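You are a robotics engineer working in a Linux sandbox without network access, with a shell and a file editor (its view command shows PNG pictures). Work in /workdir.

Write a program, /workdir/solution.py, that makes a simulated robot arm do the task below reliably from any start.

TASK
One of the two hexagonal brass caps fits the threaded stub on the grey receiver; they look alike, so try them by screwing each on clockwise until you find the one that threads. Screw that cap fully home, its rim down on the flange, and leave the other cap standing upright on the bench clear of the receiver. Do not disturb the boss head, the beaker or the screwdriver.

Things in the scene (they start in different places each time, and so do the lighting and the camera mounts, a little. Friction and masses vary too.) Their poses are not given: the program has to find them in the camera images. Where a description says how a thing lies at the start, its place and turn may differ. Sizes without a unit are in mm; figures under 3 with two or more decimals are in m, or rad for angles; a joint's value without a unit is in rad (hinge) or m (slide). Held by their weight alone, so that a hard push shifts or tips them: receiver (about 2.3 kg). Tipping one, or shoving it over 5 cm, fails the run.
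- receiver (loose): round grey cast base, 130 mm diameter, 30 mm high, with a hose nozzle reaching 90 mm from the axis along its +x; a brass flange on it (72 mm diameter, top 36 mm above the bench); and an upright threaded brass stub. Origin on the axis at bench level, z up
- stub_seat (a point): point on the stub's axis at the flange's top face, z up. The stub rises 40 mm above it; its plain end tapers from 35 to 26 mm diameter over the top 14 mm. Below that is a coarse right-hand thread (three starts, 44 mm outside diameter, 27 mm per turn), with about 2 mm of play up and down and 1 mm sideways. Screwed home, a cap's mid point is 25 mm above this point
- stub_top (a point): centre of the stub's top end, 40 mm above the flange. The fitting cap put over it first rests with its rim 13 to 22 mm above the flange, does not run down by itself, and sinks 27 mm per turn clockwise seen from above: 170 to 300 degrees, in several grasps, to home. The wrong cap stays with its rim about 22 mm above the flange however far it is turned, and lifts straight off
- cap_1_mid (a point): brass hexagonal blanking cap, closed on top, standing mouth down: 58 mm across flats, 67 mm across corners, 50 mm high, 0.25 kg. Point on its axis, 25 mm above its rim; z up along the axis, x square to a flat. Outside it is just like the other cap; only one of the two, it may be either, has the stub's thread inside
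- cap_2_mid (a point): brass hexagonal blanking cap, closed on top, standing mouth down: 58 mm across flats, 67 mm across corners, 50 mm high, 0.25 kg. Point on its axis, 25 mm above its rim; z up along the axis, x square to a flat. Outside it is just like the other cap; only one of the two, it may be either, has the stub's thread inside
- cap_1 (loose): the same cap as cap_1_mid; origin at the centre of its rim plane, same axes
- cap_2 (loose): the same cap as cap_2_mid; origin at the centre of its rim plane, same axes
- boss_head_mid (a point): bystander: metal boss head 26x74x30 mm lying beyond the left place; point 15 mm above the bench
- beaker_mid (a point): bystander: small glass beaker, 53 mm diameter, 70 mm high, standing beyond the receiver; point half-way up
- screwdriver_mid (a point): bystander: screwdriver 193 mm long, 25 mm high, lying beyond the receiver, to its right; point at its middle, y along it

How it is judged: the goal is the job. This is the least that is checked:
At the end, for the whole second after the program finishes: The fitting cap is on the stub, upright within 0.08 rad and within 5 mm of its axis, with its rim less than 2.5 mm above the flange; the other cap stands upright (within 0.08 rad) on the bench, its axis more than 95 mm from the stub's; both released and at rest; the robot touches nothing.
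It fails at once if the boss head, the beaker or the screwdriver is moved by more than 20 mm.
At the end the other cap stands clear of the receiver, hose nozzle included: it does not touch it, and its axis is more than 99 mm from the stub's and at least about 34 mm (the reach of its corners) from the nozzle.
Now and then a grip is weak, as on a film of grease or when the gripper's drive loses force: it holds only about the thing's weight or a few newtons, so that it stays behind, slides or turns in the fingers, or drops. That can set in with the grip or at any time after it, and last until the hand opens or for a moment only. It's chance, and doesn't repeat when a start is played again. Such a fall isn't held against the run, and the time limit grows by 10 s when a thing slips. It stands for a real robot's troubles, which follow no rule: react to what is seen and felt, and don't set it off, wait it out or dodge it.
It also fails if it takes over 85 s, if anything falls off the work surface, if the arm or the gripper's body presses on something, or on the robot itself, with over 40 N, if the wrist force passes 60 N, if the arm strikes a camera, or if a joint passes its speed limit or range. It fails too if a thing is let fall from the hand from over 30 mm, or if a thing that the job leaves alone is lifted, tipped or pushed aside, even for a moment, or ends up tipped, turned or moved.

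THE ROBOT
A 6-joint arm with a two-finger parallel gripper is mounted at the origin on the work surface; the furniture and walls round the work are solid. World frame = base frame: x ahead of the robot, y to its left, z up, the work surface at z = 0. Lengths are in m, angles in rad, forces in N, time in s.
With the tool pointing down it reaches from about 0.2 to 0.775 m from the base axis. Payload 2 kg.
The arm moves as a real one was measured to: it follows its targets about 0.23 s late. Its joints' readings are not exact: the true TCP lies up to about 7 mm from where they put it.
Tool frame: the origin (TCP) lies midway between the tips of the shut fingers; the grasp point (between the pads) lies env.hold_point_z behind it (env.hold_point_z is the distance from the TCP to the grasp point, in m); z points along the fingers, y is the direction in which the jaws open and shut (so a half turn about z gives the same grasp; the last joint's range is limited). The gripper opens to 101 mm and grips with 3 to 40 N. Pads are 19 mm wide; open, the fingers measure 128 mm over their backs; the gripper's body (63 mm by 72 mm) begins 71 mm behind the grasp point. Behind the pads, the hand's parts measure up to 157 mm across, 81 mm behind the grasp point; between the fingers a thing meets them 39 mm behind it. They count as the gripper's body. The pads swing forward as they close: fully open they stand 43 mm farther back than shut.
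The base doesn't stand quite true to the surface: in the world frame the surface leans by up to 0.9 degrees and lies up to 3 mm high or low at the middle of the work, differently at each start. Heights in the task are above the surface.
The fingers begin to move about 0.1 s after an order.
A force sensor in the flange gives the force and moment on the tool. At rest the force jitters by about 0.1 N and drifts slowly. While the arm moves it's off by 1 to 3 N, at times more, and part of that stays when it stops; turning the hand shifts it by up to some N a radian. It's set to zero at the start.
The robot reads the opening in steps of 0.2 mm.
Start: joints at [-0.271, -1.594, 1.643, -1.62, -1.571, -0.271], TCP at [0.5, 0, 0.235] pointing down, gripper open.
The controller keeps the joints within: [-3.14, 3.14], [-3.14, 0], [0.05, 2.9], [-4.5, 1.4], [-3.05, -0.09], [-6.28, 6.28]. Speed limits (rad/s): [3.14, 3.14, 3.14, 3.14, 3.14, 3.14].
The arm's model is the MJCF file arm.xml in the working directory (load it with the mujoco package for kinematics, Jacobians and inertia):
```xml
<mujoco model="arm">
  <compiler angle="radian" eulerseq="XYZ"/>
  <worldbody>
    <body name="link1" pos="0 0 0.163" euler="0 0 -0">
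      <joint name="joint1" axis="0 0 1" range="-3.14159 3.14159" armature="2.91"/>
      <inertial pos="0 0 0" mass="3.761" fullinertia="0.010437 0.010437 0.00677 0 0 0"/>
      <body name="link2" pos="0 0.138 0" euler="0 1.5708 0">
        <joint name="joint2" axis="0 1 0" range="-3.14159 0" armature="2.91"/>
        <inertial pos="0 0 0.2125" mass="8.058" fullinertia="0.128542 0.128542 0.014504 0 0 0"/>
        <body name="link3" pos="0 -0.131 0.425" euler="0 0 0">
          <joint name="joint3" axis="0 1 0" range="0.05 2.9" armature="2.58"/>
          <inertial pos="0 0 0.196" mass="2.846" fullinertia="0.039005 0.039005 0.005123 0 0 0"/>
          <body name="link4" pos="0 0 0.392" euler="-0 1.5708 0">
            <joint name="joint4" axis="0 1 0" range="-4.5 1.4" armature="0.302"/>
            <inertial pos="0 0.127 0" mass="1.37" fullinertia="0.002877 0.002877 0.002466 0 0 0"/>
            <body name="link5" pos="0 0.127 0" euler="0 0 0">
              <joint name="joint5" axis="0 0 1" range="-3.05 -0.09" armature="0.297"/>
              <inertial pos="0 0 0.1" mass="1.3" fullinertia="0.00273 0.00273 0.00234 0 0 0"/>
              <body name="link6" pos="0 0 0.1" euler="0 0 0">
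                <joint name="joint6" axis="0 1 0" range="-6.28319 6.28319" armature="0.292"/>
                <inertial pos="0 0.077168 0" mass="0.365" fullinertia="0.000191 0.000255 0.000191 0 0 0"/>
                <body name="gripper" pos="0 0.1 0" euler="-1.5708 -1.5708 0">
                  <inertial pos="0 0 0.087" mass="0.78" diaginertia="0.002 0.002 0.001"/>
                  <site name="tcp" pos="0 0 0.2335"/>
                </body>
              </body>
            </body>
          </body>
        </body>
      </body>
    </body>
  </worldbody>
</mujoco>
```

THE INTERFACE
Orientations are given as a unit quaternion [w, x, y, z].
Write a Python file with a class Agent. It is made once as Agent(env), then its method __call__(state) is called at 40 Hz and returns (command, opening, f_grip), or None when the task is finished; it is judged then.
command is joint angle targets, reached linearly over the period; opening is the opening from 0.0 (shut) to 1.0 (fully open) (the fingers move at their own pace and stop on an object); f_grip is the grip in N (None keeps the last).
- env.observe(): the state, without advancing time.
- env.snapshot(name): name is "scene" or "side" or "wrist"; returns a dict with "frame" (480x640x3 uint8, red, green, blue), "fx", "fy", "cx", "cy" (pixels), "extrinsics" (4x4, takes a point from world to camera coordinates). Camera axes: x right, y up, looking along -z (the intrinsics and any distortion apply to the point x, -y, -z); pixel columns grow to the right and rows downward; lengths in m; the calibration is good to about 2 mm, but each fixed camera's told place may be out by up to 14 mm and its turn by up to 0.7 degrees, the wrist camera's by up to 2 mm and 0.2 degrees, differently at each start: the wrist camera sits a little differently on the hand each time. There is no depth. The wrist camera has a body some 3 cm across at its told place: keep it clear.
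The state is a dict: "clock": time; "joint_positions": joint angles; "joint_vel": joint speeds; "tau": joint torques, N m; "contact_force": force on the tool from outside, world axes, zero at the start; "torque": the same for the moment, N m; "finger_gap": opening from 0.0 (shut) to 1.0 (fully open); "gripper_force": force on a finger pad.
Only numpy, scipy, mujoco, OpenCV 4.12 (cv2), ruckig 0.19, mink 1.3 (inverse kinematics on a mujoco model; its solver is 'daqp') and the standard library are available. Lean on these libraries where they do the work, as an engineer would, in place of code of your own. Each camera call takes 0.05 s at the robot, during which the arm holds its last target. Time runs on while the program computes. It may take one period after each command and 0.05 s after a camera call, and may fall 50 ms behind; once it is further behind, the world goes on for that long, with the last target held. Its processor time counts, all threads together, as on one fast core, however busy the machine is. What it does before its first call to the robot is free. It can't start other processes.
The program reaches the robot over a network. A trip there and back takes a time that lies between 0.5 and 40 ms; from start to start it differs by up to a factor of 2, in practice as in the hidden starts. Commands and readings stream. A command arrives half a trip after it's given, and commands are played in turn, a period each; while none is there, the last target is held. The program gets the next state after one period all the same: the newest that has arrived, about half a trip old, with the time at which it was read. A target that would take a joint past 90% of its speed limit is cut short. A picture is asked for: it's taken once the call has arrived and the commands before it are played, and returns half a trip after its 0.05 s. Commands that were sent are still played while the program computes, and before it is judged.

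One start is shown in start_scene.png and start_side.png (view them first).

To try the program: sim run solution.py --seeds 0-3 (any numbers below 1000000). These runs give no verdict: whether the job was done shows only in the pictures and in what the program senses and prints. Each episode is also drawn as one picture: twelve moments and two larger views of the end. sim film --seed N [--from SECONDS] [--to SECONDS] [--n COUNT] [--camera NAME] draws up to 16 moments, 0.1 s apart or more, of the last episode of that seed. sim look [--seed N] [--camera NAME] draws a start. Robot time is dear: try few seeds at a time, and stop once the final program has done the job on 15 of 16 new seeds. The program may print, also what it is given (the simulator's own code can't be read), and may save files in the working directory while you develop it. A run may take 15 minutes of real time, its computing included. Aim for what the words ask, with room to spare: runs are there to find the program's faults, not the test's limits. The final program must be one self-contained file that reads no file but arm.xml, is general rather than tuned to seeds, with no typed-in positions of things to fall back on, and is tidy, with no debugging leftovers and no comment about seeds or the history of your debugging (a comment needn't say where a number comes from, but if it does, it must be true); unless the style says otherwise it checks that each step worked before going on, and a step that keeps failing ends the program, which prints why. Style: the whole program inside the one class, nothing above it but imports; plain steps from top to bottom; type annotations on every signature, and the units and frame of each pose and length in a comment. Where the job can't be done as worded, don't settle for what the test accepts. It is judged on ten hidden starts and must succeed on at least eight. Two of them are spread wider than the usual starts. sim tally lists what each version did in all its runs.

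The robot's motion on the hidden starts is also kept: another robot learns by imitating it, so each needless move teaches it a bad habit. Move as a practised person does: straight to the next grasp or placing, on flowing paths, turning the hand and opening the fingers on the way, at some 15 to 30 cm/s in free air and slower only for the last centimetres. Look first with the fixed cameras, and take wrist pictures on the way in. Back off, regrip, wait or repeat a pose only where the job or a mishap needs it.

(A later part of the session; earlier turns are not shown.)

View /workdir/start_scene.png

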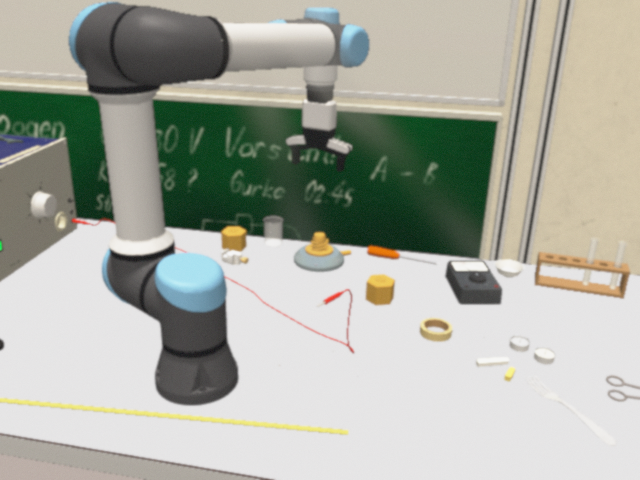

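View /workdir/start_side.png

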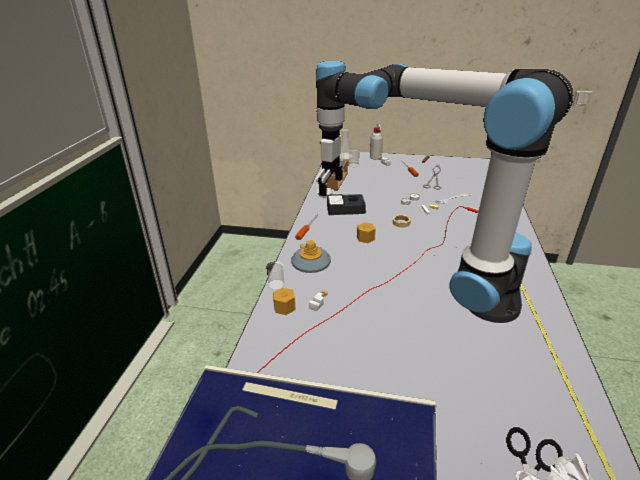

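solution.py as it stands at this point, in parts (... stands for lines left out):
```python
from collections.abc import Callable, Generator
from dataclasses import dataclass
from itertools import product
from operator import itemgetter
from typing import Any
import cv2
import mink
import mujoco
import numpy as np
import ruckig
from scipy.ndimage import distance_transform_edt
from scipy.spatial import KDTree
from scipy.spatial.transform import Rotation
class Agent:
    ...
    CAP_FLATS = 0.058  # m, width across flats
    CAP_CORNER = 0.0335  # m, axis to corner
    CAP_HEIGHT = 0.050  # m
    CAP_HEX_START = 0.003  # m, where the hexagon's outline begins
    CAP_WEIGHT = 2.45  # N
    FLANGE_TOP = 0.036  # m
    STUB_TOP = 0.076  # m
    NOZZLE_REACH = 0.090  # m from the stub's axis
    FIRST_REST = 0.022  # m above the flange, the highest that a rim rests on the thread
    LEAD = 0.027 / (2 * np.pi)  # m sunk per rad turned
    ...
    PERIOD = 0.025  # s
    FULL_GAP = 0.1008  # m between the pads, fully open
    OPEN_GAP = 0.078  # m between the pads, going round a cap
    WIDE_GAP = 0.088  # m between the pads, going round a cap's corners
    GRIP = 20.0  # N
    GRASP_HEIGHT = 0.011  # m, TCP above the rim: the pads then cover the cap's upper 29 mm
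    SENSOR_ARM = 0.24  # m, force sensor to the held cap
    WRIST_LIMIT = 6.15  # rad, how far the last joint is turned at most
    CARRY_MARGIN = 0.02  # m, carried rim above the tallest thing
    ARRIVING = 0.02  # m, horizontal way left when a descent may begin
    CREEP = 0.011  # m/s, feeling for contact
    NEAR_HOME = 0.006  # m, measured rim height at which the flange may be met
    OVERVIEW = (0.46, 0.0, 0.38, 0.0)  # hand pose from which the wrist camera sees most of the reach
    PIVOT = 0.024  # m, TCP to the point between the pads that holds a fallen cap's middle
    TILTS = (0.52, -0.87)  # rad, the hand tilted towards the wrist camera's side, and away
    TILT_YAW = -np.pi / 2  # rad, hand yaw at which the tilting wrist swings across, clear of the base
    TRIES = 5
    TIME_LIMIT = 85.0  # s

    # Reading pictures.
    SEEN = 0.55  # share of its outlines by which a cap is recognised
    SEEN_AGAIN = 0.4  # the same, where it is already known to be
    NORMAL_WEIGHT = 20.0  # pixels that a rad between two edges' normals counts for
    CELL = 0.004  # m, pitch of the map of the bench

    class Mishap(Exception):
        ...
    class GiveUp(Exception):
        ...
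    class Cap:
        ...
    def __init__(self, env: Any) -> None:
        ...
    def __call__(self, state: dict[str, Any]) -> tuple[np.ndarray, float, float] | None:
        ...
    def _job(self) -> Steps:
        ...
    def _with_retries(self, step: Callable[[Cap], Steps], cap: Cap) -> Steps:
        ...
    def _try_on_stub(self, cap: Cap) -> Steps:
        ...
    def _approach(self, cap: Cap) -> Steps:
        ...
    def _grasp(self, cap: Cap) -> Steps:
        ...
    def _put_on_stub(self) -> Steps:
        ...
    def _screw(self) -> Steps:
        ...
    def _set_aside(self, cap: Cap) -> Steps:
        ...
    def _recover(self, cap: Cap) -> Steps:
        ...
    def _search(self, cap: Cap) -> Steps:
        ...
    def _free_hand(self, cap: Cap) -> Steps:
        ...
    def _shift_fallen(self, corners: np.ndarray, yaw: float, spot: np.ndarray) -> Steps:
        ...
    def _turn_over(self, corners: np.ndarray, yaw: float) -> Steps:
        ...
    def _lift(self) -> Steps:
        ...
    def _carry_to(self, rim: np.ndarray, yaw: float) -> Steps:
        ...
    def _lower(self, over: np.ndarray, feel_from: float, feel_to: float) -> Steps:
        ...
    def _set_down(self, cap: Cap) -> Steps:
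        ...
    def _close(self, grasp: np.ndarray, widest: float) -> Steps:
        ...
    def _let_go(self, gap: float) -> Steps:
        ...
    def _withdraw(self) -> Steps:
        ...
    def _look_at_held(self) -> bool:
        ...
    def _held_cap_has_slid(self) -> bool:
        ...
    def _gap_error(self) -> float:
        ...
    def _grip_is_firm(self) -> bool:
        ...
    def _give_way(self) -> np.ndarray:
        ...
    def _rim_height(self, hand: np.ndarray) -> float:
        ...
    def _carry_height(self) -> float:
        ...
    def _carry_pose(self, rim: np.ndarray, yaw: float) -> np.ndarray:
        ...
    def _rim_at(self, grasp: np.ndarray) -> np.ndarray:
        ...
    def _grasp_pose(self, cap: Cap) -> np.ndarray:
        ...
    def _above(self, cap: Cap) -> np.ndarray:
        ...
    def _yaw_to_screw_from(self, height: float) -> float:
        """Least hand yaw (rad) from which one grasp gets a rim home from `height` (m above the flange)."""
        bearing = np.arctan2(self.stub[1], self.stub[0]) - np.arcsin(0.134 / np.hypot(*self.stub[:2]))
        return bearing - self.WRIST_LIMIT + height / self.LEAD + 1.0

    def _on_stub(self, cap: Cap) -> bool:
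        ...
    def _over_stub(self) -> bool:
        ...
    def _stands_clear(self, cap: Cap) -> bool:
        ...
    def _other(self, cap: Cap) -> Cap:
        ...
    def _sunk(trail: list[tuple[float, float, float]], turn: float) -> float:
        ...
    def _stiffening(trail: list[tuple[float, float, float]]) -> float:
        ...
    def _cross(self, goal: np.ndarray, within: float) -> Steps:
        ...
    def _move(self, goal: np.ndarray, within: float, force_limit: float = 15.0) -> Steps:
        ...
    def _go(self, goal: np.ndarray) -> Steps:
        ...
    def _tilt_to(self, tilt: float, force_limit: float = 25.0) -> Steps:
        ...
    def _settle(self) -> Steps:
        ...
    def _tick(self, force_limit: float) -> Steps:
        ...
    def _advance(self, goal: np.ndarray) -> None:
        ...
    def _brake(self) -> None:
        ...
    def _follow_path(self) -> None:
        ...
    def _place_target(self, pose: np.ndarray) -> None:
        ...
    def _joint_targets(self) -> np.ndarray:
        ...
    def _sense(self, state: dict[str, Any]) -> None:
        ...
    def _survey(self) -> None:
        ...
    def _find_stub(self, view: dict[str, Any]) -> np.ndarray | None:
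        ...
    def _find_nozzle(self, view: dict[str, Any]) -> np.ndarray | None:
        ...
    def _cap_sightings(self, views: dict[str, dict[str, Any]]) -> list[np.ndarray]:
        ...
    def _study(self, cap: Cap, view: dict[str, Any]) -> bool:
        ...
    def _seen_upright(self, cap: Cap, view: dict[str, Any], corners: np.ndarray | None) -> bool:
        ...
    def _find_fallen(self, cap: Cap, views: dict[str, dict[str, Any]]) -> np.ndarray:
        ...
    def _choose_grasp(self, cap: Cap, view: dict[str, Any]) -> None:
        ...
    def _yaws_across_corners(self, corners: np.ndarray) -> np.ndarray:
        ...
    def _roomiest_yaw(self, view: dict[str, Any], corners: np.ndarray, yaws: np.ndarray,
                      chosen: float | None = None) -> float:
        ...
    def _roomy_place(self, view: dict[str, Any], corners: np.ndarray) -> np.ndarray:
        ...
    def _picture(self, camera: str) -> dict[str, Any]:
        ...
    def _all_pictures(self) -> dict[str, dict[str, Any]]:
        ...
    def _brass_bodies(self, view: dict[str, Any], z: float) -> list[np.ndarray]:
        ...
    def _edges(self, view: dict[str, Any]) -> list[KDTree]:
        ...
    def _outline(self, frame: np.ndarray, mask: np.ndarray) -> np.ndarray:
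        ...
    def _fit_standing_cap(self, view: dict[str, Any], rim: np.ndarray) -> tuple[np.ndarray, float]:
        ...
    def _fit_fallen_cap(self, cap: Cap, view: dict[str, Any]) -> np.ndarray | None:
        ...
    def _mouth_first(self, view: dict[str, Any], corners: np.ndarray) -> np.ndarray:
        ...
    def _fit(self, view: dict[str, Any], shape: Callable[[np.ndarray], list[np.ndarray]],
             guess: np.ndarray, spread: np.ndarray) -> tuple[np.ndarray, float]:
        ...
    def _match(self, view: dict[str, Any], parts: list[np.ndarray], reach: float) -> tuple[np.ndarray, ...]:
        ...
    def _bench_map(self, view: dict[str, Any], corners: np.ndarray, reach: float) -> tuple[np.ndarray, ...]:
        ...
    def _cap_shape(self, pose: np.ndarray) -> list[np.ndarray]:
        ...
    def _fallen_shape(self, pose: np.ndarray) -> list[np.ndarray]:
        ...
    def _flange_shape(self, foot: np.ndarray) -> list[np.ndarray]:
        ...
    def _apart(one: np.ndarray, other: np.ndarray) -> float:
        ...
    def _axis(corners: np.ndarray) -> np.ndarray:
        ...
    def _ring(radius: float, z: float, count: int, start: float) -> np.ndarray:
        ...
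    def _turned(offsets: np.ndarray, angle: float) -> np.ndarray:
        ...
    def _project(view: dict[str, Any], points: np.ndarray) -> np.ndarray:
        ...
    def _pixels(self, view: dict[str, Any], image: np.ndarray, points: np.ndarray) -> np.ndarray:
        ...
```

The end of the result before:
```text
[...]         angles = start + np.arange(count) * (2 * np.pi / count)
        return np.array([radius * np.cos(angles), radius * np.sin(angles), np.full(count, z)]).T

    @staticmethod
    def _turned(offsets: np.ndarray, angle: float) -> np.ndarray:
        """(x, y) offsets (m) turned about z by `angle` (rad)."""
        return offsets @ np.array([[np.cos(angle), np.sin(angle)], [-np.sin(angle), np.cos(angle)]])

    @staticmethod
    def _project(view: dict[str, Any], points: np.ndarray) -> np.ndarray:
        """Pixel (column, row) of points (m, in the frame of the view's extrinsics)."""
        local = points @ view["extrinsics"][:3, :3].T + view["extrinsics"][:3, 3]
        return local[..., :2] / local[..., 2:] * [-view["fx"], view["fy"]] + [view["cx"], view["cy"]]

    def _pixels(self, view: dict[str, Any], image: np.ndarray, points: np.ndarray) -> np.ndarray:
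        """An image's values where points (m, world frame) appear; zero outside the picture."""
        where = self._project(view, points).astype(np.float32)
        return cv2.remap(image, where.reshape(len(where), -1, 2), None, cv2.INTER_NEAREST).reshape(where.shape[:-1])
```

```bash
cd /workdir && cat dev/ed.py && python3 - <<'E'
s=open('solution.py').read()
def rep(a,b):
    global s
    assert s.count(a)==1,a
    s=s.replace(a,b)
rep("""    WRIST_LIMIT = 6.15""","""    WRIST_OFFSET = 0.134  # m, how far the wrist lies to the side of the first joint's axis
    WRIST_LIMIT = 6.15""")
rep("""        bearing = np.arctan2(self.stub[1], self.stub[0]) - np.arcsin(0.134 / np.hypot(*self.stub[:2]))
        return bearing - self.WRIST_LIMIT + height / self.LEAD + 1.0
""","""        x, y = self.stub[:2]  # m, world frame
        first_joint = np.arctan2(y, x) - np.arcsin(self.WRIST_OFFSET / np.hypot(x, y))  # rad
        return first_joint - self.WRIST_LIMIT + height / self.LEAD + 1.0
""")
rep("""    TIME_LIMIT = 85.0  # s
""","""    TIME_LIMIT = 95.0  # s, as allowed for a run with a slip
""")
open('solution.py','w').write(s)
E
awk 'length>110{print FILENAME": "FNR": "length}' solution.py; sed -n 780,795p solution.py; sim run dev/wrap.py --seeds 20-23
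```

```text
s=open('/workdir/solution.py').read()
def between(a,b,new):
    global s
    i=s.index(a); j=s.index(b,i); s=s[:i]+new+s[j:]
def rep(a,b):
    global s
    assert s.count(a)==1,(a,s.count(a)); s=s.replace(a,b)
def save(): open('/workdir/solution.py','w').write(s)
solution.py: 274: 115
solution.py: 683: 111
solution.py: 707: 117
solution.py: 732: 112
solution.py: 746: 114
solution.py: 761: 112
solution.py: 789: 113
solution.py: 907: 111
solution.py: 928: 114
solution.py: 1014: 116
            beyond_finger = np.maximum(local[local[:, 1] > 0.02] - [0.012, 0.056], 0.0)
            room[i] = np.linalg.norm(beyond_finger, axis=1).min(initial=1.0)
        if chosen is None:
            return yaws[np.argmax(np.minimum(room, 0.02) - 0.008 * abs(yaws - self.target[3]))]
        return yaws[np.argmax(np.minimum(room, 0.004) - 0.002 * abs(yaws - chosen))]

    def _roomy_place(self, view: dict[str, Any], corners: np.ndarray) -> np.ndarray:
        """The bare place (x, y in m, world frame) nearest a cap that has room for the hand to tilt."""
        cells, taken, bare = self._bench_map(view, corners, 0.32)
        room = distance_transform_edt(~taken, sampling=(self.CELL, 0.6 * self.CELL))  # m; more is needed along y
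        footing = distance_transform_edt(bare, sampling=self.CELL)  # m
        way = np.linalg.norm(cells - corners[:, :2].mean(axis=0), axis=2)  # m
        merit = 10 * np.minimum(room, 0.1) + 30 * np.minimum(footing, 0.055) - way
        ahead = (abs(cells - [0.44, 0.0]) < [0.13, 0.2]).all(axis=2)  # where the wrist can swing freely
        merit[~ahead | (np.linalg.norm(cells - self.stub[:2], axis=2) < self.NOZZLE_REACH + 0.06)] = -np.inf
        return cells.reshape(-1, 2)[np.argmax(merit)]
seed 20: ran (33.84 s, 0.44 s of it while the program computed)
  peaks (forces smoothed over 0.04 s; joint_speed as a share of its limit): {'wrist_N': 19.51, 'joint_speed': 0.78}
  printed:
      study t=1.5 was_studied=True ok=True seen=0.81 d=[-0.5 -0.3 -1.1] yaw -0.11->-0.10
    Mishap at 3.2 s: the cap left the fingers
      fallen t=4.0 cpu 0.14 (array([ 0.396, -0.238,  0.029]), array([-0.01,  0.02,  1.  ]))
    Mishap at 5.9 s: the grip gave way as the cap was lifted
    While putting it down: the cap left the fingers
      fallen t=7.1 cpu 0.14 (array([ 0.397, -0.235,  0.029]), array([-0.01,  0.02,  1.  ]))
    screw t=11.3-13.4 h 21.1->20.9 turn 81 lat 4.4 fz 1.7..14.0 held [  0.8  -0.3 -11.3] -0.019
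    Mishap at 16.4 s: the cap may not stand level where it was put
      fallen t=16.9 cpu 0.15 (array([ 0.398, -0.235,  0.029]), array([-0.01,  0.02,  1.  ]))
      study t=20.0 was_studied=True ok=True seen=0.81 d=[0.5 1.8 1.5] yaw 0.84->0.83
    screw t=25.4-31.2 h 14.3->-0.5 turn 277 lat 5.9 fz -1.2..11.1 held [ -0.5  -0.1 -10.7] 0.016
    Done: the cap that threads is home, the other stands on the bench.
    log 490_-76 final cap-stub mm [ 1.2 -3.9 -0.2] 0.61
seed 21: ran (27.14 s)
  peaks (forces smoothed over 0.04 s; joint_speed as a share of its limit): {'wrist_N': 13.48, 'joint_speed': 0.78}
  printed:
      study t=1.7 was_studied=True ok=True seen=0.96 d=[-0.6  0.  -1.7] yaw 0.06->0.06
    screw t=5.9-8.0 h 19.9->19.5 turn 81 lat 5.2 fz 1.1..14.1 held [ -0.5  -0.2 -11.6] 0.014
      study t=14.2 was_studied=True ok=True seen=0.97 d=[0.1 1.9 2.5] yaw -0.21->-0.21
    screw t=18.7-24.5 h 19.2->-1.8 turn 332 lat 3.5 fz -1.7..9.8 held [ -0.5  -0.2 -11.1] 0.012
    Done: the cap that threads is home, the other stands on the bench.
    log 553_-46 final cap-stub mm [ 0.1  0.8 -1.1] 0.75
seed 22: ran (13.47 s)
  peaks (forces smoothed over 0.04 s; joint_speed as a share of its limit): {'wrist_N': 10.63, 'joint_speed': 0.54}
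  printed:
      study t=1.4 was_studied=True ok=True seen=0.98 d=[-1.  -0.2 -1.3] yaw -0.27->-0.27
    screw t=6.2-10.8 h 15.0->-0.7 turn 244 lat 3.5 fz -2.4..11.3 held [ -0.3  -0.3 -11.6] 0.007
    Done: the cap that threads is home, the other stands on the bench.
    log 506_27 final cap-stub mm [ 1.8  0.2 -0.2] 0.73
seed 23: ran (12.8 s)
  peaks (forces smoothed over 0.04 s; joint_speed as a share of its limit): {'wrist_N': 8.47, 'joint_speed': 0.53}
  printed:
      study t=1.3 was_studied=True ok=True seen=0.85 d=[-0.   1.2 -1.2] yaw -0.15->-0.16
    screw t=5.9-10.2 h 11.3->-1.8 turn 208 lat 3.5 fz -2.2..9.0 held [ -0.6  -0.4 -11.3] 0.017
    Done: the cap that threads is home, the other stands on the bench.
    log 510_-52 final cap-stub mm [-6.5  3.1 12.4] 0.32
seed 20 drawn, picture: /workdir/pics/film_59_20.png
seed 21 drawn, picture: /workdir/pics/film_59_21.png
seed 22 drawn, picture: /workdir/pics/film_59_22.png
seed 23 drawn, picture: /workdir/pics/film_59_23.png
4 run
```

View /workdir/pics/film_59_20.png

View /workdir/pics/film_59_23.png

```bash
cd /workdir && cat dev/wrap.py; cat dev/p2.py; python3 dev/p2.py 490_-76 2 9 1
```

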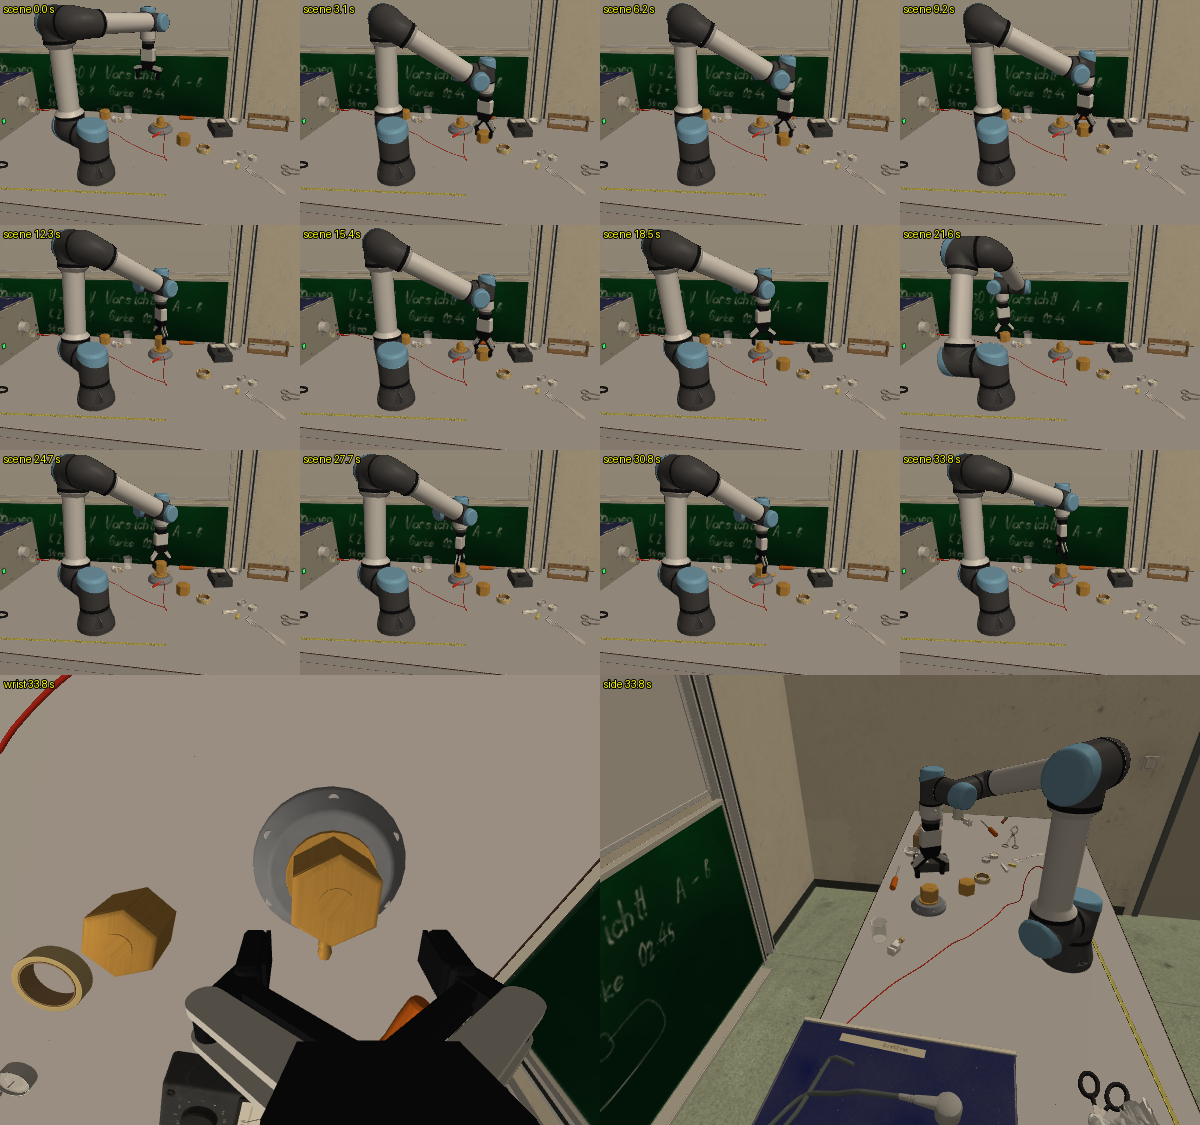

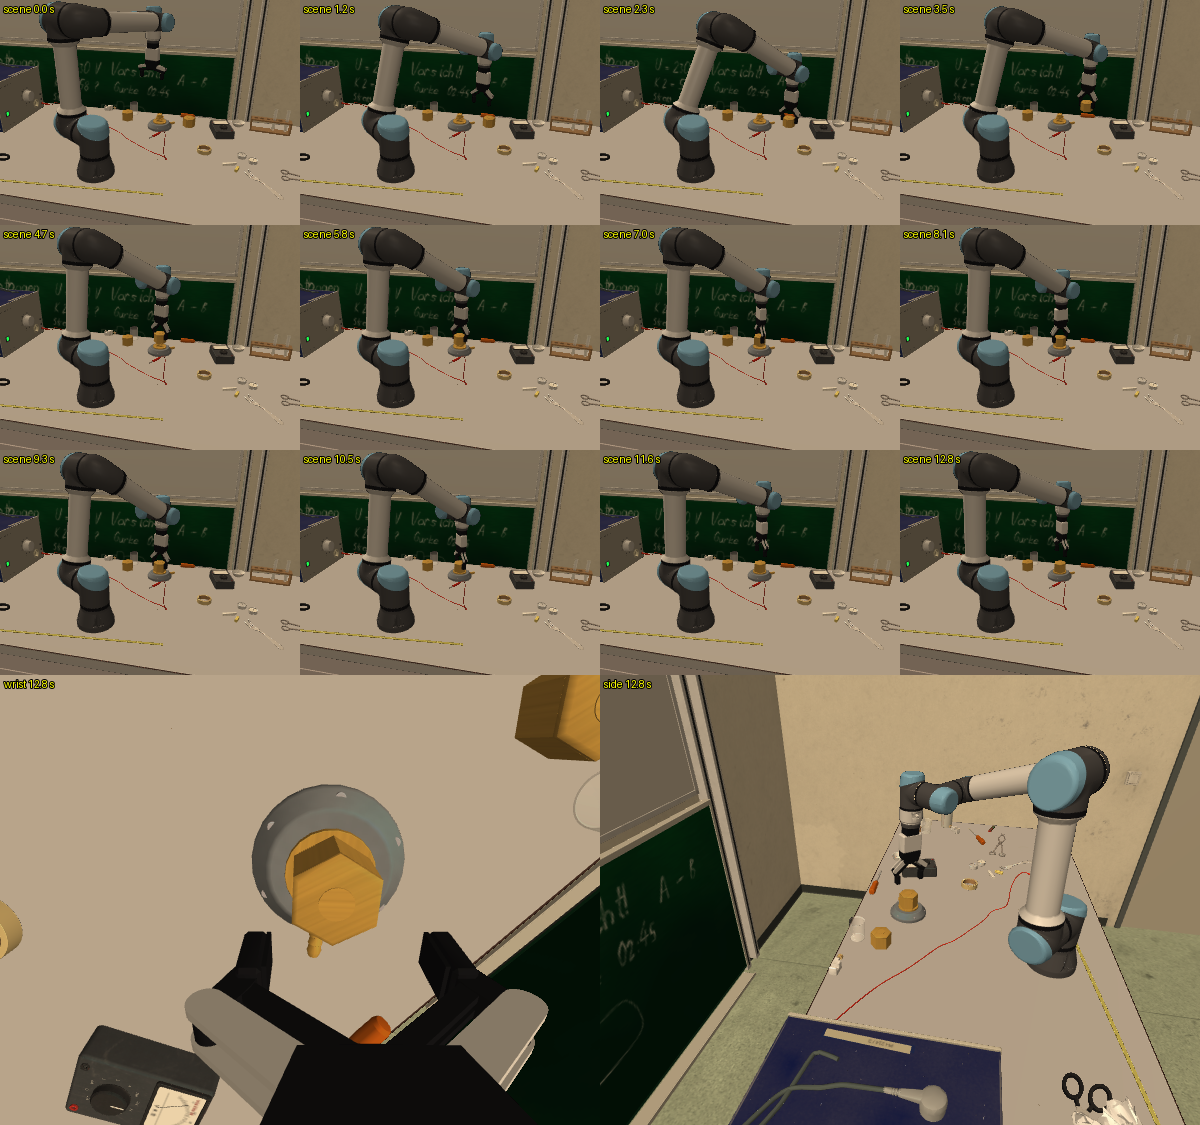

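```text
import sys; sys.path.insert(0,'/workdir')
import pickle, time, numpy as np, cv2, solution
class Env:
    def __init__(s,env,a): s.env=env; s.a=a
    def snapshot(s,n):
        v=s.env.snapshot(n); s.a.pics.append(dict(v,name=n,t=s.a.state['clock'],tag=s.a.tag)); return v
class Agent(solution.Agent):
    def __init__(s,env):
        super().__init__(Env(env,s)); s.log=[]; s.pics=[]; s.tag=''; s.notes=[]
    def hook(s,r): return r
    def __call__(s,st):
        t=time.process_time(); r=super().__call__(st); g=s.steps; names=[]
        while g is not None and hasattr(g,'gi_code'): names.append(g.gi_code.co_name.strip('_')); g=g.gi_yieldfrom
        s.names=names; s.tag='/'.join([n for n in names if n not in('job','with_retries','tick','try_on_stub','put_on_stub','set_aside')][-2:])
        s.log.append(dict(st,cmd=s.target.copy(),x=s.hand.copy(),load=s.load.copy(),tag=s.tag,h=s._rim_height(s.hand),held=s.held.copy(),idle=s.idle_force,cpu=time.process_time()-t))
        if r is None:
            s.env.snapshot('wrist'); v=s._picture('wrist'); p,seen=s._fit_standing_cap(v,s.stub+[0,0,.036])
            key=f'{s.key}'; print('log',key,'final cap-stub mm',((p[:3]-s.stub-[0,0,.036])*1e3).round(1),round(seen,2))
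            pickle.dump((s.log,s.pics,s.notes),open(f'/workdir/dev/logs/{key}.pkl','wb')); return None
        return s.hook(r)
    def _survey(s):
        super()._survey(); s.key=f'{s.stub[0]*1e3:.0f}_{s.stub[1]*1e3:.0f}';
    def _look_at_held(s):
        r=super()._look_at_held(); s.notes.append((s.state['clock'],'held',s.held.copy(),r)); return r
    def _screw(s):
        h=s._rim_height(s.hand); y=s.hand[3]; t=s.state['clock']; n=len(s.log)
        try: r=yield from super()._screw(); return r
        finally:
            L=np.array([l['load'] for l in s.log[n:]]) if len(s.log)>n else np.zeros((1,3))
            print(f"screw t={t:.1f}-{s.state['clock']:.1f} h {h*1e3:.1f}->{s._rim_height(s.hand)*1e3:.1f} turn {np.degrees(y-s.hand[3]):.0f} lat {np.hypot(*L[:,:2].T).max():.1f} fz {L[:,2].min():.1f}..{L[:,2].max():.1f} held {(s.held[:3]*1e3).round(1)} {s.held[4]:.3f}")
    def _study(s,cap,view):
        y=cap.hand_yaw; st=cap.studied; p=cap.pose.copy(); r=super()._study(cap,view)
        if s.state['clock']>0.1: print(f"  study t={s.state['clock']:.1f} was_studied={st} ok={r} seen={s._fit_standing_cap(view,cap.pose[:3])[1]:.2f} d={((cap.pose-p)[:3]*1e3).round(1)} yaw {y:.2f}->{cap.hand_yaw:.2f}")
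        return r
    def _fit_fallen_cap(s,cap,view):
        new=cap not in view.get('fallen',{}); t=time.process_time(); c=super()._fit_fallen_cap(cap,view)
        if new: print(f"  fallen t={s.state['clock']:.1f} cpu {time.process_time()-t:.2f}",None if c is None else (c.mean(0).round(3),s._axis(c).round(2)))
        return c
    def _roomy_place(s,v,c):
        r=super()._roomy_place(v,c); print('  place',r.round(3)); return r
import pickle,sys; from plot import *
L,P,N=pickle.load(open(f'dev/logs/{sys.argv[1]}.pkl','rb')); a,b=(float(x) for x in sys.argv[2:4]); L=[l for l in L if a<=l['clock']<=b]
g=lambda k:np.array([l[k] for l in L]); x=g('x'); c=g('cmd'); t=g('clock'); v=np.linalg.norm(np.gradient(x[:,:3],t,axis=0),axis=1)
plot(t,[('z',np.c_[c[:,2],x[:,2]]*1e3),('xy',(x[:,:2]-x[-1,:2])*1e3),('speed',v),('yaw',np.c_[c[:,3],x[:,3]]),('load',g('load')),('Tz',g('torque')[:,2]),('gap,gf',np.c_[g('finger_gap')*100.8,g('gripper_force')])],g('tag'),'dev/t.png',H=160)
print('cpu',np.sort(g('cpu'))[-8:].round(3),np.median(g('cpu')))
if len(sys.argv)>4:
  for n in N:
    if a<=n[0]<=b: print(f'{n[0]:.2f}',n[1],(n[2]*[1e3,1e3,1e3,1,1]).round(2),n[3])
  ims=[]
  for p in P:
    if a<=p['t']<=b: i=cv2.resize(p['frame'][:,:,::-1],(400,300)); cv2.putText(i,f"{p['tag']} {p['t']:.1f}",(5,20),0,.6,(255,255,255)); ims.append(i)
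  while len(ims)%4: ims.append(ims[0]*0)
  cv2.imwrite('dev/t2.png',np.vstack([np.hstack(ims[i:i+4]) for i in range(0,len(ims),4)]))
cpu [0.001 0.001 0.011 0.011 0.012 0.013 0.171 0.176] 0.0
5.87 held [ 1.080e+00 -2.500e-01 -1.223e+01  1.570e+00 -1.000e-02] True
```

View /workdir/dev/t.png

View /workdir/dev/t2.png

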